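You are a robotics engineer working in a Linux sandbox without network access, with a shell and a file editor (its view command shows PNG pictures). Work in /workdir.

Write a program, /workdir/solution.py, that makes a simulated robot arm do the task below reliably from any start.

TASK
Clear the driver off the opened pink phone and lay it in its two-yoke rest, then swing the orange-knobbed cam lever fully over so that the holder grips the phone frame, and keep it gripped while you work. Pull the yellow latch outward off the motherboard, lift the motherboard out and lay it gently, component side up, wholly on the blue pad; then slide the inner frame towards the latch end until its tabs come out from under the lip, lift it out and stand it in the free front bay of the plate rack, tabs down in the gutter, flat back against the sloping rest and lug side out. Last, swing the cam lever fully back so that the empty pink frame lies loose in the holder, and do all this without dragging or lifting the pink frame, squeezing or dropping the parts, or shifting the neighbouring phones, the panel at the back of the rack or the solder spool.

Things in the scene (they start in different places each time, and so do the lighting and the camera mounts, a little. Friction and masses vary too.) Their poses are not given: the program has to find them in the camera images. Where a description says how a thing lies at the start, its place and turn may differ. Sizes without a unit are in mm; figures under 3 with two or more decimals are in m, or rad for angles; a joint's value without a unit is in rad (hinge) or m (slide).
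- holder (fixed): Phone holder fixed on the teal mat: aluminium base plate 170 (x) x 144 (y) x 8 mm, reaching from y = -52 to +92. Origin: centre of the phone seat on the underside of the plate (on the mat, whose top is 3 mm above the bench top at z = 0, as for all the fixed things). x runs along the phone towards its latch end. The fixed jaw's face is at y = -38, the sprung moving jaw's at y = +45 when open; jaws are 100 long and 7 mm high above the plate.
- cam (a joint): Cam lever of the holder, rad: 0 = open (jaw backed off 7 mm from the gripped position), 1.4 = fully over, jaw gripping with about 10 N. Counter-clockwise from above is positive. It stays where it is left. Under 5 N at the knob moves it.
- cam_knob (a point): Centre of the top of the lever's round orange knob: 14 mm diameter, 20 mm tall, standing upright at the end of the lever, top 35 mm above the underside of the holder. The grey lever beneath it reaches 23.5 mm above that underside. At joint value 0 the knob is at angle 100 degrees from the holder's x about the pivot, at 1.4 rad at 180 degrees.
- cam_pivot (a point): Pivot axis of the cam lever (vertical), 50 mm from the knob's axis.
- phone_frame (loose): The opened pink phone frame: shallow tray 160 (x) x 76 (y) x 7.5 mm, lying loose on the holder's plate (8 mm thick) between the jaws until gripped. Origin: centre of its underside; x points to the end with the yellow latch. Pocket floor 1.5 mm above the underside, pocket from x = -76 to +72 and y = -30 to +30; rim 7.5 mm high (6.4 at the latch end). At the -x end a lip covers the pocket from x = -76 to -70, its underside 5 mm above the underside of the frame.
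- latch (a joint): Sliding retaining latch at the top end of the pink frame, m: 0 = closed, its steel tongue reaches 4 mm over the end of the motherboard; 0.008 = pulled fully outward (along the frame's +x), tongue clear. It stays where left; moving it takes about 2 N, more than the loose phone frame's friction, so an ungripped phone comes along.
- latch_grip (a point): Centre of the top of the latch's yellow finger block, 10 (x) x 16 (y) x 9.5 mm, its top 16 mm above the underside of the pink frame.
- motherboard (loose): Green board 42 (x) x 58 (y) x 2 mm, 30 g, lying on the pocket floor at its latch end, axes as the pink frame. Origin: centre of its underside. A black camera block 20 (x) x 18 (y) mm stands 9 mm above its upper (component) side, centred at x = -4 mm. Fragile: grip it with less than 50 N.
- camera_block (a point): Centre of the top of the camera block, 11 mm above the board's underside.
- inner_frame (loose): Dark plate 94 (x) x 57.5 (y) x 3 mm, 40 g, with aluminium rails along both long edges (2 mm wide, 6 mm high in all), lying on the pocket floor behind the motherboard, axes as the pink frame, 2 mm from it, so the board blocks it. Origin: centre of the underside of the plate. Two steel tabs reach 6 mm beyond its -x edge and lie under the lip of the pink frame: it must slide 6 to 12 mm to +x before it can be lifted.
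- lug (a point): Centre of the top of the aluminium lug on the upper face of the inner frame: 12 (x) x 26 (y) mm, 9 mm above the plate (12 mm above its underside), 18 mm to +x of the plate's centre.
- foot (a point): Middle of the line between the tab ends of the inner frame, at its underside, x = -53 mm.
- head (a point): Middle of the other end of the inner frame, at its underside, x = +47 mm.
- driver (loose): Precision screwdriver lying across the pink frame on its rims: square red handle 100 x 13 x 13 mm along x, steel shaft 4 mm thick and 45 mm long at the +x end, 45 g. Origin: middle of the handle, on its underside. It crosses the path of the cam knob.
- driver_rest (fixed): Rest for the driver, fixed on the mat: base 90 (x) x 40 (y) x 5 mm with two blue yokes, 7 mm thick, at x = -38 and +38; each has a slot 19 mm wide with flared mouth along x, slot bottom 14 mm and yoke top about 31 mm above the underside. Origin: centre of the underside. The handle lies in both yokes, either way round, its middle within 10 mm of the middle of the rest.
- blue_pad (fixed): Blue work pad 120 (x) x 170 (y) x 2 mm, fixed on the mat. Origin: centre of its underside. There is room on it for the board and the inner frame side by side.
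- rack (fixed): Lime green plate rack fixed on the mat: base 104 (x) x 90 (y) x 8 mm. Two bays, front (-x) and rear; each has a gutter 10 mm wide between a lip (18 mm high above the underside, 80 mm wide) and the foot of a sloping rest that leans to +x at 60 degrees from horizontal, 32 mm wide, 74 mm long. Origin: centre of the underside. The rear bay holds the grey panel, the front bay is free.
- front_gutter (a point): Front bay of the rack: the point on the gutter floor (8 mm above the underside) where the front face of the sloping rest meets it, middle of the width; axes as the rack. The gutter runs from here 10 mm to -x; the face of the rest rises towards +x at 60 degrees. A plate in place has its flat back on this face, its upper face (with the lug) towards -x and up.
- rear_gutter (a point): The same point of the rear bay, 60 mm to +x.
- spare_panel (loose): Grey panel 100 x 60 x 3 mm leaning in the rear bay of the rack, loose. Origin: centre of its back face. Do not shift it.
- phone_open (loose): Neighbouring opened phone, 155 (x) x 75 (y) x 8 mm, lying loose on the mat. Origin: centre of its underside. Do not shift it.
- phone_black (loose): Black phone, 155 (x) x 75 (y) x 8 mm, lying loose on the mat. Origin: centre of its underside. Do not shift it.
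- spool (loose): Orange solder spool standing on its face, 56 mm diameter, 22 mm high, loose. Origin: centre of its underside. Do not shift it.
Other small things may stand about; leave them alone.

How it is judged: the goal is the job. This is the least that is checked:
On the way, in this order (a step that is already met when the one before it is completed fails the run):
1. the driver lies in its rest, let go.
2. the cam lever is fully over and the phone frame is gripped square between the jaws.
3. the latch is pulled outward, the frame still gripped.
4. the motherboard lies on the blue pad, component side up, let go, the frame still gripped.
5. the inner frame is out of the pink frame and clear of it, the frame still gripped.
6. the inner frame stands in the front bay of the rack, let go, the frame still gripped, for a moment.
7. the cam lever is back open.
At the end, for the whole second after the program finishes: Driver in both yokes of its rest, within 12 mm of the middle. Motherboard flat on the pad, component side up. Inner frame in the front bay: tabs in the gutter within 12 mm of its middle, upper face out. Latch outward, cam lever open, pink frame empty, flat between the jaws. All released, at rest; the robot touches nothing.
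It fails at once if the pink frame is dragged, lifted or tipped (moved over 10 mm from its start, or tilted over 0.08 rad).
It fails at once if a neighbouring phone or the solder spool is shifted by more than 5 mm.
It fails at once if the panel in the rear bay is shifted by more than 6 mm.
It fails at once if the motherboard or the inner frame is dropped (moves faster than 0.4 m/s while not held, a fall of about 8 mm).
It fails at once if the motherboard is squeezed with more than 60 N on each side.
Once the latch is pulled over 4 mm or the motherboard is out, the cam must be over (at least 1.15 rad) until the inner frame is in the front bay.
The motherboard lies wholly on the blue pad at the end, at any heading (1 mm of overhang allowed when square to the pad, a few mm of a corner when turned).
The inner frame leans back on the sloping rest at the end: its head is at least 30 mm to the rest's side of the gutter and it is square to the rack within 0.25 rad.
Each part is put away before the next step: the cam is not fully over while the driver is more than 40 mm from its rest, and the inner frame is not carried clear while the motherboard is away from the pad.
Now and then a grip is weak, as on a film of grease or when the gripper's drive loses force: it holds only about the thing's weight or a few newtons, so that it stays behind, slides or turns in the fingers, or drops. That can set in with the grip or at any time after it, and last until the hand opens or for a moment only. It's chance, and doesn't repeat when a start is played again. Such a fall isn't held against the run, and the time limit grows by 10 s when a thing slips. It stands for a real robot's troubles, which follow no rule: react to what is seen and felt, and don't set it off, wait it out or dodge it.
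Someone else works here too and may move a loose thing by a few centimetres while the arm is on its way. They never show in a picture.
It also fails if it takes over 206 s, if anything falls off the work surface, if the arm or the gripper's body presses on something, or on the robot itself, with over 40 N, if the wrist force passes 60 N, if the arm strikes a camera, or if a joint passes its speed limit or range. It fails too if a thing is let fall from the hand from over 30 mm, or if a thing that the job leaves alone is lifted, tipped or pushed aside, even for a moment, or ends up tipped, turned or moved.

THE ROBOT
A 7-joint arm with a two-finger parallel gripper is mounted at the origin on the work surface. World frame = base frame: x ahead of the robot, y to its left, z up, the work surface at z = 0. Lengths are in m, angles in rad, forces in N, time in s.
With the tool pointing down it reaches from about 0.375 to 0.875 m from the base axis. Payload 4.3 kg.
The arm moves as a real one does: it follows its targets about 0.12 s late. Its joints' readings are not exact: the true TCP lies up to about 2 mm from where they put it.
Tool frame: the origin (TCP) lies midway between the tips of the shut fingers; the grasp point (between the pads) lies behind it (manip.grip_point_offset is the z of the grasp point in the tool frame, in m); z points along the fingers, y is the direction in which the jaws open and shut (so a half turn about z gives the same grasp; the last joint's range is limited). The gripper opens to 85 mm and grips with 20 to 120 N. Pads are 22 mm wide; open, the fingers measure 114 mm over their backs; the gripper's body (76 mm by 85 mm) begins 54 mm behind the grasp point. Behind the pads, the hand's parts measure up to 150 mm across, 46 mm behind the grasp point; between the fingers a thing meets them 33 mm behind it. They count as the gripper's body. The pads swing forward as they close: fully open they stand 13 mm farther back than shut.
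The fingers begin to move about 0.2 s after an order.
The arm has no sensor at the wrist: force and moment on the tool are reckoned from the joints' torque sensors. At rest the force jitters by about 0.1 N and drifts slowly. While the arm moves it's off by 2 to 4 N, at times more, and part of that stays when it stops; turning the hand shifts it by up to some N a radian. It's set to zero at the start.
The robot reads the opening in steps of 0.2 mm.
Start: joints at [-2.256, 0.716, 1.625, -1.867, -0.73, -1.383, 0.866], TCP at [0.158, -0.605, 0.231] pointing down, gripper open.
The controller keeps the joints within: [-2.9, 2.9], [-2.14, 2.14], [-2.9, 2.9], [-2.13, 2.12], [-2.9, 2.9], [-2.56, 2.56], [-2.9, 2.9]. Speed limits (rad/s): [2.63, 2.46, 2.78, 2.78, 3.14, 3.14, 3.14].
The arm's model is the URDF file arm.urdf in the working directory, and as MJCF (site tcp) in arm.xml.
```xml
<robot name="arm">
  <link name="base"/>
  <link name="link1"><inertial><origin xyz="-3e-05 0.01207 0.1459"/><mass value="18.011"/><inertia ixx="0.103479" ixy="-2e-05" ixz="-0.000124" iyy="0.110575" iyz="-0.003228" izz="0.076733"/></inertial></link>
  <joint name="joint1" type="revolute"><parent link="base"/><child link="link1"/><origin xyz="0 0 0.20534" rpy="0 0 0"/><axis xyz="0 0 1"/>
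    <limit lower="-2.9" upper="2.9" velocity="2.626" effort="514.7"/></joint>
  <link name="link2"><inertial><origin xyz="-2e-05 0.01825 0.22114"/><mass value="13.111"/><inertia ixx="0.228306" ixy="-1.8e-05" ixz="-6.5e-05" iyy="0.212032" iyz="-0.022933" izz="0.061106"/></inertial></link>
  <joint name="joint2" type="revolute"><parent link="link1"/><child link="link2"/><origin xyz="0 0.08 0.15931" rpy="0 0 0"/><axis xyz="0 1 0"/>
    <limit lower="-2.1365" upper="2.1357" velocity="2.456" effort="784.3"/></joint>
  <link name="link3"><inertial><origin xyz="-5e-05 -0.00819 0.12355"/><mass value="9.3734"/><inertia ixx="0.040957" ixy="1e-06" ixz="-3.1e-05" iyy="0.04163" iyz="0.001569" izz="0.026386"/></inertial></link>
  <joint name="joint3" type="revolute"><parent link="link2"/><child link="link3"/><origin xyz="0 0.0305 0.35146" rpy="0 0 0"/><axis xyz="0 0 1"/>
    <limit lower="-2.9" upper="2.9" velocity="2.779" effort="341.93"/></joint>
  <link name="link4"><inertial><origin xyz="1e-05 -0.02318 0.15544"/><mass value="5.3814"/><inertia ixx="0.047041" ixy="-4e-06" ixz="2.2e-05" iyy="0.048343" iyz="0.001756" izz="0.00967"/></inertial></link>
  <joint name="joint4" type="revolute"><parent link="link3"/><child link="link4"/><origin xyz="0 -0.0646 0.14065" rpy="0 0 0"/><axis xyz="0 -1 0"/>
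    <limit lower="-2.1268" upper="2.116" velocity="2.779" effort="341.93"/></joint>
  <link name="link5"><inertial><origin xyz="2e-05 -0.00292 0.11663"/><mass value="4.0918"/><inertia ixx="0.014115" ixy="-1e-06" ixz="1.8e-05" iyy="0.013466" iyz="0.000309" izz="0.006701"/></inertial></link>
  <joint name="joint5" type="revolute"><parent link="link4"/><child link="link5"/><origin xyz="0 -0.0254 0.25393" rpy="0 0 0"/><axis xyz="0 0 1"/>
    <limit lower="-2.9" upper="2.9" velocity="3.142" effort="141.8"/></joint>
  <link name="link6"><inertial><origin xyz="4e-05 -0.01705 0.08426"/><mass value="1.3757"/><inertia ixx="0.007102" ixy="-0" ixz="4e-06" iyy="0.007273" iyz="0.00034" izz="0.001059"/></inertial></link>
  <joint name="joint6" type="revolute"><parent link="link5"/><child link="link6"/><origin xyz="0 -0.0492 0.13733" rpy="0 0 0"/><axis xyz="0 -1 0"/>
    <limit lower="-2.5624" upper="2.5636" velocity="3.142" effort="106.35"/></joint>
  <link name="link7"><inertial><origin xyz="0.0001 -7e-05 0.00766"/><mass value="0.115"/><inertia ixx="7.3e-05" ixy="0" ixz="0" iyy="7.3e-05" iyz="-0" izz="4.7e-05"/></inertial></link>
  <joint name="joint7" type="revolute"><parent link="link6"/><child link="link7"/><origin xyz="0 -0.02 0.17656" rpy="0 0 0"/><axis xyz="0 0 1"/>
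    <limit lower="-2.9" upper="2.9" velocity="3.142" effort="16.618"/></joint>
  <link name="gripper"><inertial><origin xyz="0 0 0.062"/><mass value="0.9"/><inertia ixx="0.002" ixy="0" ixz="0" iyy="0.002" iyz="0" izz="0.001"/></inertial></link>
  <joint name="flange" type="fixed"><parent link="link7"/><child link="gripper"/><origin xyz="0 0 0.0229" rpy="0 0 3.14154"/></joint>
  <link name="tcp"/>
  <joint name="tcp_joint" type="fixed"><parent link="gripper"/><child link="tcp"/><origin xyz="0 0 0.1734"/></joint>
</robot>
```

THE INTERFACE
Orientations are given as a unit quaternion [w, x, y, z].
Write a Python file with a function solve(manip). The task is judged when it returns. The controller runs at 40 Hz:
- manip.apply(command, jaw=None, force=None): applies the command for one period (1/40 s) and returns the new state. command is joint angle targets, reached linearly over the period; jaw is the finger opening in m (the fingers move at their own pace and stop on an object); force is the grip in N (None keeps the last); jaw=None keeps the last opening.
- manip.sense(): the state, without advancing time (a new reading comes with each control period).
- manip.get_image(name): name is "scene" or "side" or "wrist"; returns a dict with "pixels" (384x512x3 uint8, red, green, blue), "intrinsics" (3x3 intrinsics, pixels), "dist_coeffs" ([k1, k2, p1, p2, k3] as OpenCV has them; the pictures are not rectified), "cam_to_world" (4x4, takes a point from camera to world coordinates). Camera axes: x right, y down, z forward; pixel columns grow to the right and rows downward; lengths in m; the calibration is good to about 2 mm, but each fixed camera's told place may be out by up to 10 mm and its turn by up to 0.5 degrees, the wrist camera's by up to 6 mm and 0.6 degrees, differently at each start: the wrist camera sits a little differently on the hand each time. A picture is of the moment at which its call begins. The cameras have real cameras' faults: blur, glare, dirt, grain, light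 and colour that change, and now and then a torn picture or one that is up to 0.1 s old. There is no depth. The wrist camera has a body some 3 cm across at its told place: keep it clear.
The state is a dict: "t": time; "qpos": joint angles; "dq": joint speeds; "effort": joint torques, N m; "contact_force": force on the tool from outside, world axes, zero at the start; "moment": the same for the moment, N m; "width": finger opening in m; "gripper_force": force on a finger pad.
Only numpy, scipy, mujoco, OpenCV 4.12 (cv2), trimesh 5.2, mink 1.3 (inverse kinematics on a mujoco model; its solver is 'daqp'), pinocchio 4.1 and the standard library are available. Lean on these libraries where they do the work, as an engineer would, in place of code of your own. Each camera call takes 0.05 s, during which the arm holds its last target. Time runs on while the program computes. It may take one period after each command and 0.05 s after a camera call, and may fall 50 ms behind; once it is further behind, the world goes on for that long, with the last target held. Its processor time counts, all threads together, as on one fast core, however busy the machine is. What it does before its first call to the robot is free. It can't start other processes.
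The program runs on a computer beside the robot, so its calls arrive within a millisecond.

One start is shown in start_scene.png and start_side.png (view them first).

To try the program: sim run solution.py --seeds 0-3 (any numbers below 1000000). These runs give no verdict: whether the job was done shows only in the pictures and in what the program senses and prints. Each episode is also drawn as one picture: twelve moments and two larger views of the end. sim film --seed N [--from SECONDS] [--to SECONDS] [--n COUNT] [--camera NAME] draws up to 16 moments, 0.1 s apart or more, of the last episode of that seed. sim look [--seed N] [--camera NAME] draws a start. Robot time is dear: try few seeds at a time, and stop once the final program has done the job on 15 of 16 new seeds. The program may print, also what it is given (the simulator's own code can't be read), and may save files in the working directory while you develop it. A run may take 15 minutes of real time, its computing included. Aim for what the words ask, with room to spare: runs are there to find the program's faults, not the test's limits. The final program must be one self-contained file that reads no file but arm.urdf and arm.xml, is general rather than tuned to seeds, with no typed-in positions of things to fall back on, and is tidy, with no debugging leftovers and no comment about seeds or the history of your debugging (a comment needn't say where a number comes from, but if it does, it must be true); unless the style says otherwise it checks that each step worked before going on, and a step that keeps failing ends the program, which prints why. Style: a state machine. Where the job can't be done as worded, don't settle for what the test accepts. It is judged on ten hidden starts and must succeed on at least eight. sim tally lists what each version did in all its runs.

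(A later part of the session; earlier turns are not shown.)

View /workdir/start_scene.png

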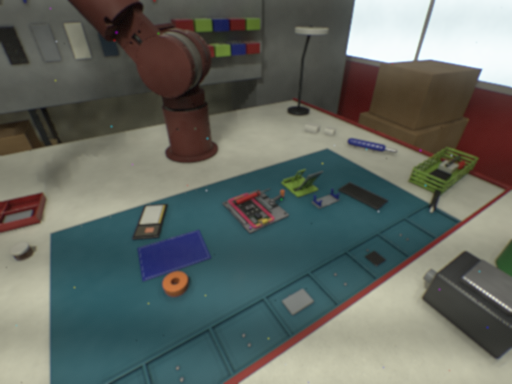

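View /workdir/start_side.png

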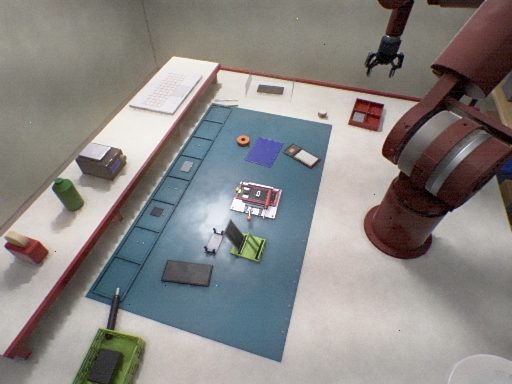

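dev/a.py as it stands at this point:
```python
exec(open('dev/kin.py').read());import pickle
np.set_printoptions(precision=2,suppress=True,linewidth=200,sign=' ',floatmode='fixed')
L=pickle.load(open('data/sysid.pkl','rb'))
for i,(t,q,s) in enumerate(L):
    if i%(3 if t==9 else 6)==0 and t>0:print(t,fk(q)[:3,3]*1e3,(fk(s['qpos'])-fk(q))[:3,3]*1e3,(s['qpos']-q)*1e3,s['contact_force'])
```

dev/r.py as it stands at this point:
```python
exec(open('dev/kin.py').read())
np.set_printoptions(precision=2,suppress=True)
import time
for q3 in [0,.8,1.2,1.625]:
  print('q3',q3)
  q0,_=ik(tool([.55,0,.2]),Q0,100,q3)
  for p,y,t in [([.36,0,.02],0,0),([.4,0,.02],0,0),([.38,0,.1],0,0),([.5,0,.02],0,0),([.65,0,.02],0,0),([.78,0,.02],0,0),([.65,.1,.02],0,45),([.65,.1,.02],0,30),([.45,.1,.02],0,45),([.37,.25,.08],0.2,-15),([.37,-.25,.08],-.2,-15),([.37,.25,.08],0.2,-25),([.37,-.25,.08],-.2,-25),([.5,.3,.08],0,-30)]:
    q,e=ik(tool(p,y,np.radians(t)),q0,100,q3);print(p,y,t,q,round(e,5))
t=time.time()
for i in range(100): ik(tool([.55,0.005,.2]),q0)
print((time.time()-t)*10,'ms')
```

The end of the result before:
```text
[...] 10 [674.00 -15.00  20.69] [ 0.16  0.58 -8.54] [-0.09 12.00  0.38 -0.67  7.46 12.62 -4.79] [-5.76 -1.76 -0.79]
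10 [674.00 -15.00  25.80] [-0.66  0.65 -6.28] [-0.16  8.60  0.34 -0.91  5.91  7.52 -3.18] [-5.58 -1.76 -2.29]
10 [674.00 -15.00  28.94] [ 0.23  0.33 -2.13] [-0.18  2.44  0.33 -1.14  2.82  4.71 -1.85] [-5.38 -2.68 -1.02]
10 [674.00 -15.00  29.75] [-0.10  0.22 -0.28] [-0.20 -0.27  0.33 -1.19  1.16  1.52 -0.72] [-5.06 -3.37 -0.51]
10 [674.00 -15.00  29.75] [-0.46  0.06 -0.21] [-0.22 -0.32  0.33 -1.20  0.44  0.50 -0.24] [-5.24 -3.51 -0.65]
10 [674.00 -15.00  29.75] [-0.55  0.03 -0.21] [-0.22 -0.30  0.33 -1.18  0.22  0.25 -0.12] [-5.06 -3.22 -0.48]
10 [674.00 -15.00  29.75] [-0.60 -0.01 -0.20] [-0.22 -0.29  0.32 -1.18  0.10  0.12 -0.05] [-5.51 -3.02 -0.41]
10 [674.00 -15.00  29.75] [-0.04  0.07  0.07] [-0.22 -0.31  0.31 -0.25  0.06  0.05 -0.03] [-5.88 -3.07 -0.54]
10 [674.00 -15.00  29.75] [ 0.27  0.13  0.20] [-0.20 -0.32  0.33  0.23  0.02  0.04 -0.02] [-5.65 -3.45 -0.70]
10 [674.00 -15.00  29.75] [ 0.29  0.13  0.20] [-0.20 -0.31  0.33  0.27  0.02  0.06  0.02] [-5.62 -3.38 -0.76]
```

```bash
cd /workdir; cat > dev/fit.py <<'E'
import numpy as np,pickle,cv2
np.set_printoptions(precision=3,suppress=True,linewidth=200)
L=pickle.load(open('data/sysid.pkl','rb'))
i0=[i for i,l in enumerate(L) if l[0]==1][0]-3
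i1=[i for i,l in enumerate(L) if l[0]==10][0]-35
C=np.array([l[1] for l in L])[i0:i1];Q=np.array([l[2]['qpos'] for l in L])[i0:i1]
print(np.unique(np.round(np.diff([l[2]['t'] for l in L]),3)))
names='delay tau w zeta ki c b ff z0 stat'.split()
lo=np.array([0,.005,8,.3,.3,.05e-3,0,0,-1,1]);hi=np.array([.13,.13,80,2,15,8e-3,.08,1,1,1.6])
def sim(P):
    d,tau,w,ze,ki,c,b,ff,z0,st=np.moveaxis(P,-1,0);h=.005
    q=Q[0]+0*d;v=0*d;r=C[0]+0*d;I=z0*c;out=[q];J=np.arange(7)
    for k in range(1,len(C)):
        for s in range(5):
            t=np.maximum(k-1+(s+1)/5-d*40,0);i=np.minimum(t.astype(int),len(C)-2);u=C[i,J]+(C[i+1,J]-C[i,J])*(t-i)
            rv=(u-r)/(tau+h);r=r+rv*h;e=r-q;I=I+ki*e*h
            p=v+h*(w*w*(e+I)+2*ze*w*ff*rv)
            v=np.sign(p)*np.maximum(abs(p)-h*w*w*c*np.where(v==0,st,1),0)/(1+h*(2*ze*w+w*w*b));q=q+v*h
        out.append(q)
    return np.array(out)
cost=lambda P:np.sqrt(1e-8+(sim(P)-Q[:,None])**2).mean(0)
rng=np.random.default_rng(0);N=100
P=lo+(hi-lo)*rng.random((N,7,10));f=cost(P)
for g in range(260):
    o=np.argsort(f,0);best=P[o[rng.integers(0,12,N)],np.arange(7)];F=rng.uniform(.4,.9,(N,1,1))
    U=P+F*(best-P)+F*(P[rng.permutation(N)]-P[rng.permutation(N)]);U=np.clip(np.where(rng.random(P.shape)<.9,U,P),lo,hi)
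    fu=cost(U);m=fu<f;P[m]=U[m];f[m]=fu[m]
B=P[f.argmin(0),np.arange(7)];print(names);B2=B.copy();B2[:,5]*=1e3;print(B2,f.min(0)*1e3);np.save('data/servo.npy',B)
S=sim(B[None])[:,0];im=np.full((1260,len(C)*2,3),255,'u1');R=np.r_[[C[0]]*5,C[:-5]]
for j in range(7):
    for y,col in [((Q-R)[:,j],(0,0,0)),((S-R)[:,j],(0,0,255))]:
        cv2.polylines(im,[np.c_[np.arange(len(C))*2,90+180*j-y*2e4].astype('i4')],0,col)
cv2.imwrite('m.png',im)
E
time python dev/fit.py
```

View /workdir/m.png

```text
[0.025]
['delay', 'tau', 'w', 'zeta', 'ki', 'c', 'b', 'ff', 'z0', 'stat']
[[ 0.041  0.073 13.84   0.652  3.974  3.128  0.     0.922  1.     1.026]
 [ 0.061  0.057 13.377  0.552  4.149  2.741  0.     0.991 -1.     1.157]
 [ 0.068  0.011 63.789  0.706 10.981  8.     0.009  0.    -0.999  1.082]
 [ 0.091  0.055 14.82   0.474  3.602  3.276  0.005  0.989  0.929  1.246]
 [ 0.042  0.074 25.232  0.475  4.262  3.374  0.002  0.892  0.988  1.195]
 [ 0.021  0.094 28.703  0.318  4.603  4.014  0.012  0.812  0.968  1.182]
 [ 0.038  0.08  66.571  0.305  4.271  1.718  0.001  0.712 -0.879  1.101]] [0.193 0.14  0.104 0.295 0.109 0.145 0.107]

real	1m2.742s
user	1m2.190s
sys	0m0.760s
```

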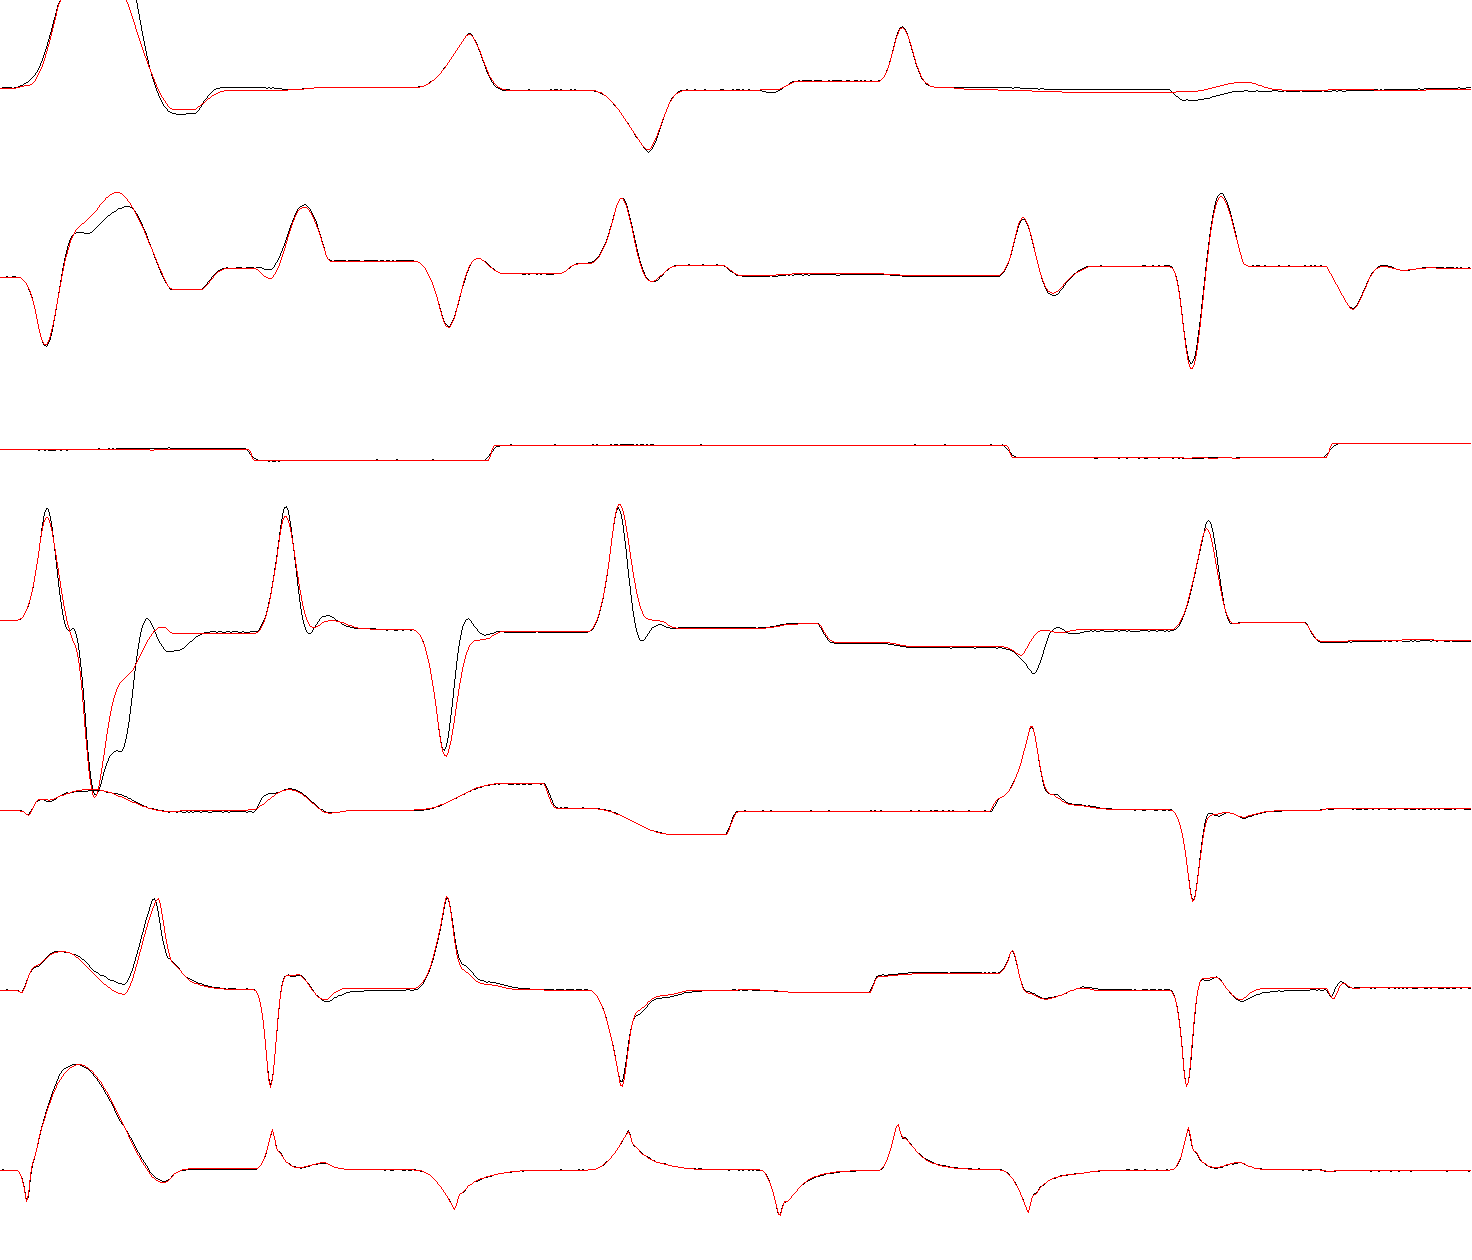

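```bash
cd /workdir; mkdir -p src; cat > src/1_arm.py <<'E'
"""Phone teardown with a 7-joint arm, written as a state machine.

Arm   moves the tool along straight lines and arcs and feels for contact.
Eye   finds things by fitting models of their edges to the wrist camera's pictures.
Job   is the state machine: every state acts, checks the result and names the next state.

Poses are 4x4 matrices in metres. The sizes of things are written in millimetres.
"""
from collections import Counter, deque, namedtuple
from itertools import product

import cv2
import mink
import mujoco
import numpy as np
from numpy.lib.stride_tricks import sliding_window_view
from numpy.linalg import inv, norm
from scipy.interpolate import CubicSpline
from scipy.optimize import least_squares
from scipy.spatial.distance import cdist
from scipy.spatial.transform import Rotation

MM = 1e-3
DT = 1 / 40


class Fault(Exception):
    """A step did not work; the message says why."""


# ---------------------------------------------------------------- geometry

def from_euler(position, angles):
    pose = np.eye(4)
    pose[:3, :3] = Rotation.from_euler("ZYX", angles).as_matrix()
    pose[:3, 3] = position
    return pose


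def at(x=0.0, y=0.0, z=0.0, yaw=0.0, pitch=0.0, roll=0.0):
    """A pose from millimetres and radians."""
    return from_euler(np.array([x, y, z]) * MM, [yaw, pitch, roll])


def xyz(pose):
    """The position of a pose in millimetres."""
    return pose[:3, 3] / MM


def yaw_of(pose):
    return np.arctan2(pose[1, 0], pose[0, 0])


def tilt_of(pose):
    return np.arccos(np.clip(pose[2, 2], -1, 1))


def turn_of(pose):
    return np.arccos(np.clip((np.trace(pose[:3, :3]) - 1) / 2, -1, 1))


def wrap(angle):
    return (angle + np.pi) % (2 * np.pi) - np.pi


def transform(pose, points):
    """Points (N x 3) moved by one pose or by each of a stack of poses."""
    return points @ np.swapaxes(pose[..., :3, :3], -1, -2) + pose[..., None, :3, 3]


DOWN = at(roll=np.pi)       # tool pointing down, camera on the +x side
HALF_TURN = at(yaw=np.pi)


# ---------------------------------------------------------------- the arm

class ServoAid:
    """Offsets to the joint targets that make the servos supply friction and inertia torque at once.

    Without them a reversing joint sticks until its integrator has wound up, and the tool strays
    by 1 to 2 mm. Torques are expressed as the servo error (rad) that would produce them. The
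    constants are rounded from a PID model fitted to logged moves.
    """
    FRICTION = np.array([2.9, 2.7, 2.9, 2.9, 3.1, 3.4, 1.7]) * 1e-3
    BANDWIDTH = np.array([14.0, 13.4, 16.0, 16.0, 25.0, 28.0, 50.0])
    DERIVATIVE_TIME = np.array([0.09, 0.085, 0.07, 0.065, 0.04, 0.03, 0.01])
    INTEGRAL_RATE = 4.0
    LAG = 0.075

    def __init__(self, q):
        self.targets = deque([q] * 3, maxlen=3)
        self.expected = q
        self.error, self.friction, self.owed, self.offset = np.zeros((4, 7))

    def command(self, q):
        self.targets.append(q)
        oldest, last, _ = self.targets
        speed = (q - last) / DT
        inertia = (q - 2 * last + oldest) / (DT * self.BANDWIDTH) ** 2
        friction = np.where(abs(speed) > 3e-4, self.FRICTION * np.sign(speed), self.friction)
        self.owed = self.owed + friction - self.friction
        self.friction = friction
        damping, winding = self.DERIVATIVE_TIME / DT, self.INTEGRAL_RATE * DT
        self.offset = (self.owed + inertia + damping * self.offset) / (1 + damping + winding)
        self.owed = self.owed - winding * self.offset
        return q + self.offset

    def observe(self, q, elapsed):
        """Follow how hard each servo leans on its joint's friction while the joint stands."""
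        oldest, last, newest = self.targets
        self.expected = self.expected + (oldest - self.expected) * -np.expm1(-elapsed / self.LAG)
        error = self.expected - q
        wound = self.friction + error - self.error + self.INTEGRAL_RATE * error * elapsed
        standing = abs(newest - last) / DT <= 3e-4
        self.friction = np.where(standing, np.clip(wound, -self.FRICTION, self.FRICTION), self.friction)
        self.error = error


class Arm:
    POSTURE = np.array([0.0, 0.5, -0.35, -1.6, 0.2, -0.9, 0.0])
    JOINT_SPEED = np.array([1.5, 1.4, 1.6, 1.6, 2.0, 2.0, 2.2])
    JOINT_ACCELERATION = np.array([3.0, 3.0, 4.0, 4.0, 6.0, 6.0, 8.0])
    KNOCK = 15.0    # N of sudden change that stops a move through free space

    def __init__(self, manip):
        model = mujoco.MjModel.from_xml_path("arm.xml")
        self.kinematics = mink.Configuration(model)
        self.tool_task = mink.FrameTask("tcp", "site", position_cost=1.0, orientation_cost=0.5)
        self.posture_task = mink.PostureTask(model, cost=[0, 0, 2e-3, 2e-3, 0, 0, 0])
        self.posture_task.set_target(self.POSTURE)
        self.limits = [mink.ConfigurationLimit(model, min_distance_from_limits=0.04)]
        self.manip = manip
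        self.state = manip.sense()
        self.q = np.array(self.state["qpos"])
        self.servo = ServoAid(self.q)
        self.jaw, self.grip_force = 85.0, 20.0
        self.held_width = None
        self.forces = deque([self.state["contact_force"]] * 12, maxlen=12)

    @property
    def width(self):
        return self.state["width"] / MM

    @property
    def pose(self):
        """The tool pose last ordered."""
        return self.forward(self.q)

    def forward(self, q):
        self.kinematics.update(q)
        return self.kinematics.get_transform_frame_to_world("tcp", "site").as_matrix()

    def inverse(self, pose, seed):
        """Joint angles near the seed for a tool pose, or None if it is out of reach."""
        self.kinematics.update(seed)
        self.tool_task.set_target(mink.SE3.from_matrix(pose))
        for _ in range(60):
            step = mink.solve_ik(self.kinematics, [self.tool_task, self.posture_task], 1.0, "daqp",
                                 damping=1e-6, limits=self.limits)
            size = abs(step).max()
            self.kinematics.integrate_inplace(step, 0.2 / max(size, 0.2))
            if size < 2e-6:
                break
        return self.kinematics.q if norm(self.tool_task.compute_error(self.kinematics)) < 2e-4 else None

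    def reaches(self, *poses):
        """Whether all poses are reached with the elbow and wrist bent and the last joint off its stop."""
        for pose in poses:
            bearing = np.arctan2(pose[1, 3], pose[0, 3])
            seed = self.POSTURE.copy()
            seed[[0, 6]] = bearing, np.clip(bearing - self.angles(pose)[0], -2.5, 2.5)
            q = self.inverse(pose, seed)
            if q is None or q[3] > -0.6 or q[5] > -0.25 or abs(q[2]) > 0.8 or abs(q[6]) > 2.7:
                return False
        return True

    @staticmethod
    def angles(pose):
        """Yaw, pitch and roll from pointing down, the yaw counted from the last joint's mid-range."""
        angles = Rotation.from_matrix((pose @ DOWN)[:3, :3]).as_euler("ZYX")
        middle = np.arctan2(pose[1, 3], pose[0, 3]) - 0.3
        angles[0] = middle + wrap(angles[0] - middle)
        return angles

    def tick(self, q):
        before = self.state["t"]
        self.q = q
        self.state = self.manip.apply(self.servo.command(q), jaw=self.jaw * MM, force=self.grip_force)
        self.servo.observe(self.state["qpos"], self.state["t"] - before)
        self.forces.append(self.state["contact_force"])

    def wait(self, seconds):
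        for _ in range(round(seconds / DT)):
            self.tick(self.q)

    def settle(self):
        """Wait until the arm has stood still for as long as a picture may be old."""
        recent = deque(maxlen=5)
        for _ in range(40):
            self.tick(self.q)
            recent.append(self.state["qpos"])
            if len(recent) == 5 and np.ptp(recent, axis=0).max() < 4e-4:
                break

    def has_lost_grip(self):
        return self.held_width is not None and self.width < self.held_width - 4

    def plan(self, poses):
        """A joint path over 0..1 from where the arm is through evenly spaced tool poses."""
        knots = [self.q]
        for pose in poses:
            knots.append(self.inverse(pose, knots[-1]))
            if knots[-1] is None:
                raise Fault(f"the tool cannot reach {xyz(pose).round()} mm")
        return CubicSpline(np.linspace(0, 1, len(knots)), knots)

    def line(self, goal):
        start, end = (np.r_[pose[:3, 3], self.angles(pose)] for pose in (self.pose, goal))
        count = 3 + int(norm(end[:3] - start[:3]) / 0.02 + norm(end[3:] - start[3:]) / 0.2)
        return self.plan(from_euler(p[:3], p[3:]) for p in np.linspace(start, end, count)[1:])

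    def follow(self, path, seconds):
        """Run a path with least jerk, no faster than the joints allow; brake on a knock or a lost part."""
        u = np.linspace(0, 1, 41)
        coarse = path(self.ease(u))
        seconds = max(seconds, (abs(np.diff(coarse, axis=0)) * 40 / self.JOINT_SPEED).max(),
                      np.sqrt((abs(np.diff(coarse, 2, axis=0)) * 1600 / self.JOINT_ACCELERATION).max()))
        self.tick(self.q)
        phase, pace, trouble = 0.0, 1.0, None
        while phase < 1 and pace > 0:
            phase = min(1.0, phase + pace * DT / seconds)
            self.tick(path(self.ease(phase)))
            if trouble:
                pace -= 0.125
            elif self.has_lost_grip():
                trouble = "the part slipped out of the fingers"
            elif norm(self.forces[-1] - self.forces[-5]) > self.KNOCK:
                trouble = "the hand knocked against something"
        if trouble:
            raise Fault(trouble)

    @staticmethod
    def ease(u):
        return u ** 3 * (10 - 15 * u + 6 * u * u)

    def move(self, goal, acceleration=1.0):
        distance = norm(goal[:3, 3] - self.pose[:3, 3])
        if distance > 0.05 * MM or turn_of(inv(goal) @ self.pose) > 1e-3:
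            self.follow(self.line(goal), max(0.35, np.sqrt(5.8 * distance / acceleration)))

    def creep(self, goal, speed, limit):
        """Move at a steady speed (mm/s); on a force change above the limit (N) stop and return True."""
        path = self.line(goal)
        steps = max(4, int(norm(xyz(goal) - xyz(self.pose)) / speed / DT))
        self.tick(self.q)
        self.forces.extend([self.forces[-1]] * 12)
        for i in range(1, steps + 7):
            self.tick(path(min(1.0, i / steps)))
            if self.has_lost_grip():
                raise Fault("the part slipped out of the fingers")
            if norm(self.forces[-1] - self.forces[0]) > limit:
                self.tick(path(np.clip((i - 7) / steps, 0, 1)))     # the arm lags: back to first touch
                self.wait(0.2)
                return True
        return False

    def set_jaw(self, opening):
        """Order an opening (mm) and wait until the fingers stand."""
        self.jaw, self.held_width = opening, None
        recent = deque(maxlen=4)
        for i in range(80):
            self.tick(self.q)
            recent.append(self.width)
            if i >= 3 and np.ptp(recent) < 0.3 and (i > 14 or abs(self.width - opening) < 1):
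                break

    def grip(self, size, force):
        self.grip_force = force
        self.set_jaw(0.0)
        self.wait(0.1)
        if abs(self.width - size) > 2.5:
            raise Fault(f"the fingers closed to {self.width:.1f} mm on a thing of {size} mm")
        self.held_width = self.width
E
(cat src/1_arm.py; cat <<'E'
def solve(manip):
    np.set_printoptions(precision=2,suppress=True,linewidth=200)
    a=Arm(manip);log=[];t0=a.tick
    def tick(q):
        t0(q);log.append(np.r_[xyz(a.forward(a.state['qpos']))-xyz(a.forward(a.servo.expected)),a.servo.error*1e3,a.forces[-1]-a.forces[0],norm(a.forces[-1]-a.forces[-5])])
    a.tick=tick
    def rep(n):
        t=a.state['t'];a.settle();L=np.array(log);print(n,round(t,2),'settle',round(a.state['t']-t,2),abs(L).max(0),'end',L[-1,:3]);log.clear();manip.get_image('wrist')
    a.follow(CubicSpline([0,1],[a.q,a.inverse(at(480,-280,360)@DOWN,a.POSTURE)]),1);rep('start')
    a.move(at(520,50,100)@DOWN);rep('go')
    for d in [(0,0,-30),(9,0,0),(-9,0,0),(0,3,0)]: a.move(at(*d)@a.pose);rep(d)
    for d,v in [((0,0,-12),12),((8,0,0),8),((0,0,10),12),((0,0,-4),3)]: a.creep(at(*d)@a.pose,v,50);rep(('creep',d))
E
) > dev/p3.py; sim run dev/p3.py --seeds 1-2
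(cat src/1_arm.py; cat <<'E'
class M:
    def sense(s):return dict(qpos=np.zeros(7),contact_force=np.zeros(3))
a=Arm(M())
for x in range(440,700,30):print('pick',x,[max([t for t in range(0,52,2) if a.reaches(at(x,y,25,w,np.radians(t))@DOWN)],default=None) for y,w in[(-80,0),(0,0),(150,.25)]])
for y in [-420,-320,-250,-190,190,250,320,420]:print('place',y,[min([t for t in range(0,62,2) if a.reaches(*[at(x-dx,y,z,np.sign(y)*.15,np.radians(t-60))@DOWN for dx,z in[(6,77),(12,112)]])],default=None) for x in range(370,570,30)])
E
) > dev/r.py; python dev/r.py
```

```text
seed 1: stopped at 2.88 s: the program stopped with an error, or used up its computing time (2.88 s)
  peaks (forces smoothed over 0.04 s; joint_speed as a share of its limit): {'wrist_N': 0.56, 'joint_speed': 0.57}
  printed:
    Traceback (most recent call last):
      File "/workdir/dev/p3.py", line 293, in solve
        a.move(at(520,50,100)@DOWN);rep('go')
        ~~~~~~^^^^^^^^^^^^^^^^^^^^^
      File "/workdir/dev/p3.py", line 249, in move
        self.follow(self.line(goal), max(0.35, np.sqrt(5.8 * distance / acceleration)))
                    ~~~~~~~~~^^^^^^
      File "/workdir/dev/p3.py", line 220, in line
        return self.plan(from_euler(p[:3], p[3:]) for p in np.linspace(start, end, count)[1:])
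               ~~~~~~~~~^^^^^^^^^^^^^^^^^^^^^^^^^^^^^^^^^^^^^^^^^^^^^^^^^^^^^^^^^^^^^^^^^^^^^^
      File "/workdir/dev/p3.py", line 214, in plan
        raise Fault(f"the tool cannot reach {xyz(pose).round()} mm")
    program.Fault: the tool cannot reach [503. -93. 213.] mm
    start 2.52 settle 0.3 [3.36 2.04 1.61 9.17 2.55 6.76 3.32 2.68 1.5  0.62 2.43 2.86 2.37 3.18] end [0.39 0.92 0.35]
seed 2: stopped at 2.90 s: the program stopped with an error, or used up its computing time (2.9 s)
  peaks (forces smoothed over 0.04 s; joint_speed as a share of its limit): {'wrist_N': 0.58, 'joint_speed': 0.57}
  printed:
    Traceback (most recent call last):
      File "/workdir/dev/p3.py", line 293, in solve
        a.move(at(520,50,100)@DOWN);rep('go')
        ~~~~~~^^^^^^^^^^^^^^^^^^^^^
      File "/workdir/dev/p3.py", line 249, in move
        self.follow(self.line(goal), max(0.35, np.sqrt(5.8 * distance / acceleration)))
                    ~~~~~~~~~^^^^^^
      File "/workdir/dev/p3.py", line 220, in line
        return self.plan(from_euler(p[:3], p[3:]) for p in np.linspace(start, end, count)[1:])
               ~~~~~~~~~^^^^^^^^^^^^^^^^^^^^^^^^^^^^^^^^^^^^^^^^^^^^^^^^^^^^^^^^^^^^^^^^^^^^^^
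      File "/workdir/dev/p3.py", line 214, in plan
        raise Fault(f"the tool cannot reach {xyz(pose).round()} mm")
    program.Fault: the tool cannot reach [503. -93. 213.] mm
    start 2.52 settle 0.33 [3.36 2.03 1.62 9.17 2.55 6.76 3.32 2.7  1.48 0.65 3.54 2.81 3.35 3.71] end [0.4  0.91 0.36]
seed 1 drawn, picture: /workdir/pics/film_5_1.png
seed 2 drawn, picture: /workdir/pics/film_5_2.png
2 run
pick 440 [50, 50, 50]
pick 470 [50, 50, 50]
pick 500 [50, 50, 50]
pick 530 [50, 50, 50]
pick 560 [48, 48, 44]
pick 590 [42, 42, 38]
pick 620 [36, 36, 32]
pick 650 [30, 30, 28]
pick 680 [26, 26, 22]
place -420 [12, 10, 8, 6, 4, 2, 0]
place -320 [28, 24, 20, 16, 10, 4, 8]
place -250 [40, 36, 32, 28, 24, 18, 14]
place -190 [46, 42, 38, 34, 30, 26, 20]
place 190 [48, 44, 38, 42, 42, 26, 22]
place 250 [42, 44, 42, 42, 40, 40, 38]
place 320 [42, 42, 40, 40, 40, 38, 38]
place 420 [38, 38, 38, 36, 36, 36, 36]
```

```bash
cd /workdir; sed -i 's/self.plan(from_euler(p\[:3\], p\[3:\]) for/self.plan(from_euler(p[:3], p[3:]) @ DOWN for/' src/1_arm.py dev/p3.py;  sim run dev/p3.py --seeds 1
(cat src/1_arm.py; cat <<'E'
class M:
    def sense(s):return dict(qpos=np.zeros(7),contact_force=np.zeros(3))
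np.set_printoptions(precision=2,suppress=True,linewidth=200)
for q3,c in [(-.35,[0,0,2e-3,2e-3,0,0,0]),(0,[0,0,2e-3,1e-3,0,0,0]),(0,[0,0,2e-3,1e-3,0,1e-3,0])]:
  Arm.POSTURE[2]=q3;a=Arm(M());a.posture_task.set_cost(c);print(q3,c)
  for y in [-320,-200,200,300,420]:
    for x in [390,470,550]:
      o=[]
      for t in [32,42]:
        a.q=a.inverse(at(550,30,80,0,np.radians(t))@DOWN,a.POSTURE)
        try:p=a.line(at(x-10,y,80,np.sign(y)*.15,np.radians(t-60))@DOWN);o+=[p(1)[2:],abs(p(np.linspace(0,1,50),1)).max().round(1)]
        except Fault:o.append(None)
      print(x,y,*o)
E
) > dev/r.py; python dev/r.py
```

```text
seed 1: ran (14.77 s)
  peaks (forces smoothed over 0.04 s; joint_speed as a share of its limit): {'wrist_N': 1.05, 'joint_speed': 0.57}
  printed:
    start 2.52 settle 0.3 [3.36 2.04 1.61 9.17 2.55 6.76 3.32 2.68 1.5  0.62 2.43 2.86 2.37 3.18] end [0.39 0.92 0.35]
    go 4.47 settle 0.48 [3.29 3.67 4.45 6.43 9.29 1.55 6.13 1.39 2.   1.06 2.44 2.87 2.49 4.  ] end [-0.16  0.53 -0.12]
    (0, 0, -30) 5.45 settle 0.35 [2.68 1.85 1.07 1.68 3.42 1.06 4.36 0.97 0.73 1.12 1.04 2.02 1.69 2.02] end [ 0.02 -0.41 -0.42]
    (9, 0, 0) 6.25 settle 0.28 [2.88 1.73 0.43 1.02 1.14 1.75 5.53 2.3  2.22 1.16 1.84 1.33 1.58 1.54] end [-0.1   0.38 -0.27]
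    (-9, 0, 0) 6.97 settle 0.28 [3.31 0.83 0.49 1.78 1.75 2.18 6.2  2.02 2.3  0.98 3.14 1.79 0.9  2.19] end [0.45 0.11 0.48]
    (0, 3, 0) 7.7 settle 0.17 [0.48 0.44 0.49 1.29 0.9  0.67 0.36 0.37 0.53 0.87 0.98 1.11 0.72 0.78] end [0.19 0.21 0.46]
    ('creep', (0, 0, -12)) 9.1 settle 0.12 [1.32 0.61 0.65 0.93 0.74 0.44 2.   1.94 1.72 1.06 1.48 1.33 0.99 1.3 ] end [-0.87 -0.19 -0.3 ]
    ('creep', (8, 0, 0)) 10.45 settle 0.12 [1.09 0.71 0.29 0.17 0.18 1.09 1.92 1.28 1.38 0.71 1.35 1.14 1.05 1.09] end [-0.01 -0.02  0.  ]
    ('creep', (0, 0, 10)) 11.62 settle 0.12 [0.64 0.38 0.78 0.52 1.56 0.35 0.52 0.13 0.1  0.08 1.   1.24 1.63 1.13] end [0.08 0.2  0.08]
    ('creep', (0, 0, -4)) 13.3 settle 0.12 [0.31 0.57 0.48 0.53 0.84 0.35 0.54 0.88 0.97 0.52 0.64 0.75 1.23 1.  ] end [0.3  0.56 0.03]
seed 1 drawn, picture: /workdir/pics/film_6_1.png
1 run
-0.35 [0, 0, 0.002, 0.002, 0, 0, 0]
390 -320 [-0.44 -2.06  1.47 -0.61 -2.13] 4.2 [-0.44 -1.96  1.04 -0.53 -1.56] 3.6
470 -320 [-0.42 -1.94  1.4  -0.55 -1.87] 3.8 [-0.42 -1.83  0.93 -0.53 -1.3 ] 3.2
550 -320 [-0.39 -1.79  1.27 -0.5  -1.59] 3.5 [-0.38 -1.68  0.79 -0.55 -1.04] 2.7
390 -200 None [-0.81 -2.09  1.44 -0.67 -1.71] 6.9
470 -200 [-0.66 -2.09  1.72 -0.61 -1.97] 7.9 [-0.46 -1.99  1.04 -0.42 -1.22] 4.2
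550 -200 [-0.42 -1.95  1.47 -0.39 -1.63] 5.3 [-0.42 -1.83  0.86 -0.45 -0.93] 3.2
390 200 None [-0.85 -2.09  1.34 -0.45 -0.73] 7.1
470 200 [-0.67 -2.09  1.78 -0.26 -1.33] 14.3 [-0.52 -2.01  0.79 -0.28 -0.31] 2.3
550 200 [-0.45 -1.95  1.22 -0.13 -0.82] 6.3 [-0.46 -1.85  0.63 -0.34 -0.21] 1.7
390 300 [-0.65 -2.09  1.13 -0.08 -0.23] 4.4 [-0.57 -2.04  0.63 -0.26  0.19] 2.1
470 300 [-0.57 -1.99  0.89 -0.09 -0.13] 2.6 [-0.5  -1.91  0.52 -0.31  0.17] 1.8
550 300 [-0.51 -1.86  0.7  -0.14 -0.03] 2.0 [-0.43 -1.76  0.4  -0.37  0.19] 1.5
390 420 [-0.64 -1.93  0.35 -0.17  0.77] 1.9 [-0.49 -1.86  0.26 -0.36  0.71] 2.2
470 420 [-0.57 -1.84  0.25 -0.18  0.72] 1.7 [-0.42 -1.74  0.2  -0.41  0.64] 2.0
550 420 [-0.47 -1.74  0.08 -0.2   0.75] 2.1 [-0.35 -1.6   0.14 -0.47  0.59] 1.8
0 [0, 0, 0.002, 0.001, 0, 0, 0]
390 -320 [-0.32 -2.09  1.42 -0.54 -2.11] 5.8 [-0.06 -2.09  0.67 -0.34 -1.23] 4.7
470 -320 [-0.03 -2.03  1.18 -0.32 -1.73] 5.6 [-0.04 -1.97  0.5  -0.35 -0.93] 4.0
550 -320 [-0.02 -1.89  0.95 -0.29 -1.36] 5.2 [-0.03 -1.82  0.35 -0.39 -0.69] 2.9
390 -200 None [-0.81 -2.09  1.44 -0.67 -1.71] 6.8
470 -200 [-0.66 -2.09  1.72 -0.61 -1.97] 8.2 [-0.18 -2.09  0.71 -0.26 -0.91] 5.9
550 -200 [-0.03 -2.04  1.21 -0.16 -1.45] 10.5 [-0.05 -1.99  0.3  -0.26 -0.44] 3.1
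390 200 None [-0.85 -2.09  1.34 -0.45 -0.73] 7.8
470 200 [-0.67 -2.09  1.78 -0.26 -1.33] 14.3 [-0.37 -2.09  0.46 -0.18  0.01] 4.3
550 200 [-0.29 -2.05  0.59  0.02 -0.17] 6.3 [-0.11 -2.07 -0.28 -0.17  0.62] 2.7
390 300 [-0.65 -2.09  1.13 -0.08 -0.23] 4.1 [-0.48 -2.09  0.39 -0.2   0.42] 3.1
470 300 [-0.48 -2.08  0.36  0.02  0.43] 3.9 [-0.24 -2.09 -0.24 -0.18  0.88] 3.0
550 300 [-0.41 -1.97  0.1  -0.02  0.55] 6.6 [-0.06 -1.99 -0.47 -0.26  0.96] 5.1
390 420 [-0.55 -2.05 -0.27 -0.07  1.36] 4.4 [-0.1  -2.09 -0.69 -0.3   1.55] 5.1
470 420 [-0.37 -2.09 -1.85 -0.08  2.58] 14.6 [-0.04 -1.95 -0.59 -0.35  1.32] 4.9
550 420 [-0.02 -2.02 -1.54 -0.27  2.12] 7.8 [-0.02 -1.77 -0.45 -0.43  1.07] 3.4
0 [0, 0, 0.002, 0.001, 0, 0.001, 0]
390 -320 [-0.32 -2.09  1.42 -0.54 -2.11] 5.8 [-0.1  -2.07  0.72 -0.36 -1.28] 4.7
470 -320 [-0.1  -2.01  1.22 -0.36 -1.76] 5.2 [-0.09 -1.94  0.57 -0.37 -0.99] 4.1
550 -320 [-0.1  -1.87  1.03 -0.33 -1.42] 4.8 [-0.07 -1.8   0.41 -0.41 -0.74] 3.1
390 -200 None [-0.81 -2.09  1.44 -0.67 -1.71] 6.8
470 -200 [-0.66 -2.09  1.72 -0.61 -1.97] 8.2 [-0.18 -2.09  0.71 -0.26 -0.91] 6.8
550 -200 [-0.12 -2.01  1.29 -0.21 -1.52] 8.6 [-0.11 -1.95  0.41 -0.29 -0.54] 3.8
390 200 None [-0.85 -2.09  1.34 -0.45 -0.73] 7.9
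470 200 [-0.67 -2.09  1.78 -0.26 -1.33] 14.3 [-0.37 -2.09  0.46 -0.18  0.01] 4.4
550 200 [-0.32 -2.01  0.84 -0.02 -0.44] 7.2 [-0.17 -2.02 -0.06 -0.19  0.42] 1.8
390 300 [-0.65 -2.09  1.13 -0.08 -0.23] 4.1 [-0.48 -2.09  0.39 -0.2   0.42] 3.2
470 300 [-0.5  -2.04  0.55 -0.02  0.22] 4.2 [-0.24 -2.09 -0.24 -0.18  0.88] 4.0
550 300 [-0.43 -1.93  0.32 -0.06  0.34] 5.5 [-0.08 -1.98 -0.43 -0.26  0.92] 4.8
390 420 [-0.56 -2.02 -0.1  -0.1   1.2 ] 4.2 [-0.1  -2.09 -0.69 -0.3   1.55] 5.9
470 420 [-0.37 -2.09 -1.85 -0.08  2.58] 14.8 [-0.02 -1.96 -0.62 -0.35  1.35] 5.7
550 420 [ 0.06 -2.04 -1.57 -0.32  2.13] 8.5 [-0.01 -1.77 -0.46 -0.43  1.08] 3.7
```

```bash
cd /workdir; sed -i 's/q\[5\] > -0.25 or abs(q\[2\]) > 0.8/q[5] > -0.12 or abs(q[2]) > 0.9/' src/1_arm.py; (cat src/1_arm.py; cat <<'E'
def solve(manip):
    import pickle,os
    log=[]
    class W:
        sense=staticmethod(manip.sense)
        def apply(s,q,**k):
            st=manip.apply(q,**k);log.append((a.q.copy(),q.copy(),st));return st
    a=Arm(W());tag=int(manip.get_image('side')['cam_to_world'][0,3]*1e6)
    a.follow(CubicSpline([0,1],[a.q,a.inverse(at(520,-50,120)@DOWN,a.POSTURE)]),1);a.wait(1.);log.clear();a.wait(.2)
    for d in [(0,0,-30),(9,0,0),(-9,0,0),(0,8,0),(0,-8,0)]: a.move(at(*d)@a.pose);a.wait(.6)
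    for d,v in [((0,0,-12),12),((8,0,0),8),((0,0,10),12),((0,0,-4),3),((-8,5,0),8),((8,-5,0),8)]: a.creep(at(*d)@a.pose,v,50);a.wait(.4)
    pickle.dump(log,open(f'data/sys_{tag}.pkl','wb'))
E
) > dev/p3.py; sim run dev/p3.py --seeds 1-2
cat > dev/fit2.py <<'E'
import sys,re
s=open('dev/fit.py').read()
s=s.replace("'data/sysid.pkl'",repr(sys.argv[1]));s=re.sub(r'i0=.*','i0=0',s);s=re.sub(r'i1=.*','i1=None',s)
s=s.replace("lo=np.array([0,.005,8,.3,.3,.05e-3,0,0,-1,1]);hi=np.array([.13,.13,80,2,15,8e-3,.08,1,1,1.6])","lo=np.array([0,.005,8,.2,3,.05e-3,0,.5,-1,1]);hi=np.array([.13,.13,80,2,5,8e-3,.02,1,1,1.6])").replace("'data/servo.npy'",repr(sys.argv[1]+'.npy'))
exec(s)
E
for f in data/sys_*.pkl; do python dev/fit2.py $f & done; wait
```

```text
seed 1: ran (20.72 s)
  peaks (forces smoothed over 0.04 s; joint_speed as a share of its limit): {'wrist_N': 0.79, 'joint_speed': 0.57}
seed 2: ran (20.72 s)
  peaks (forces smoothed over 0.04 s; joint_speed as a share of its limit): {'wrist_N': 0.81, 'joint_speed': 0.57}
seed 1 drawn, picture: /workdir/pics/film_8_1.png
seed 2 drawn, picture: /workdir/pics/film_8_2.png
2 run
[0.025]
['delay', 'tau', 'w', 'zeta', 'ki', 'c', 'b', 'ff', 'z0', 'stat']
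[[ 0.051  0.069 13.918  0.75   4.275  3.34   0.     0.994 -0.179  1.206]
 [ 0.042  0.074 12.818  0.519  3.966  2.535  0.002  0.968 -0.984  1.219]
 [ 0.105  0.013 37.451  1.042  4.976  2.907  0.018  0.537 -0.046  1.2  ]
 [ 0.034  0.078 16.234  0.354  3.929  4.152  0.011  0.944  0.861  1.193]
 [ 0.041  0.075 23.788  0.394  4.011  3.132  0.004  0.93   0.958  1.202]
 [ 0.038  0.077 28.121  0.362  4.066  3.629  0.004  0.901  1.     1.164]
 [ 0.039  0.077 70.945  0.279  4.011  1.643  0.003  0.785 -1.     1.195]] [0.118 0.102 0.209 0.12  0.102 0.105 0.102]
[0.025]
['delay', 'tau', 'w', 'zeta', 'ki', 'c', 'b', 'ff', 'z0', 'stat']
[[ 0.045  0.072 13.971  0.713  4.186  3.308  0.001  0.987 -0.186  1.204]
 [ 0.042  0.074 12.831  0.523  3.973  2.534  0.002  0.963 -0.969  1.221]
 [ 0.105  0.013 33.304  0.965  4.978  2.891  0.017  0.558 -0.085  1.196]
 [ 0.035  0.077 16.19   0.384  3.971  4.177  0.008  0.91   0.872  1.19 ]
 [ 0.041  0.075 23.761  0.375  4.005  3.136  0.006  0.971  0.952  1.201]
 [ 0.038  0.078 28.09   0.373  4.051  3.618  0.004  0.876  1.     1.168]
 [ 0.038  0.078 69.836  0.265  4.003  1.641  0.003  0.821 -1.     1.192]] [0.12  0.102 0.208 0.12  0.102 0.105 0.102]
```

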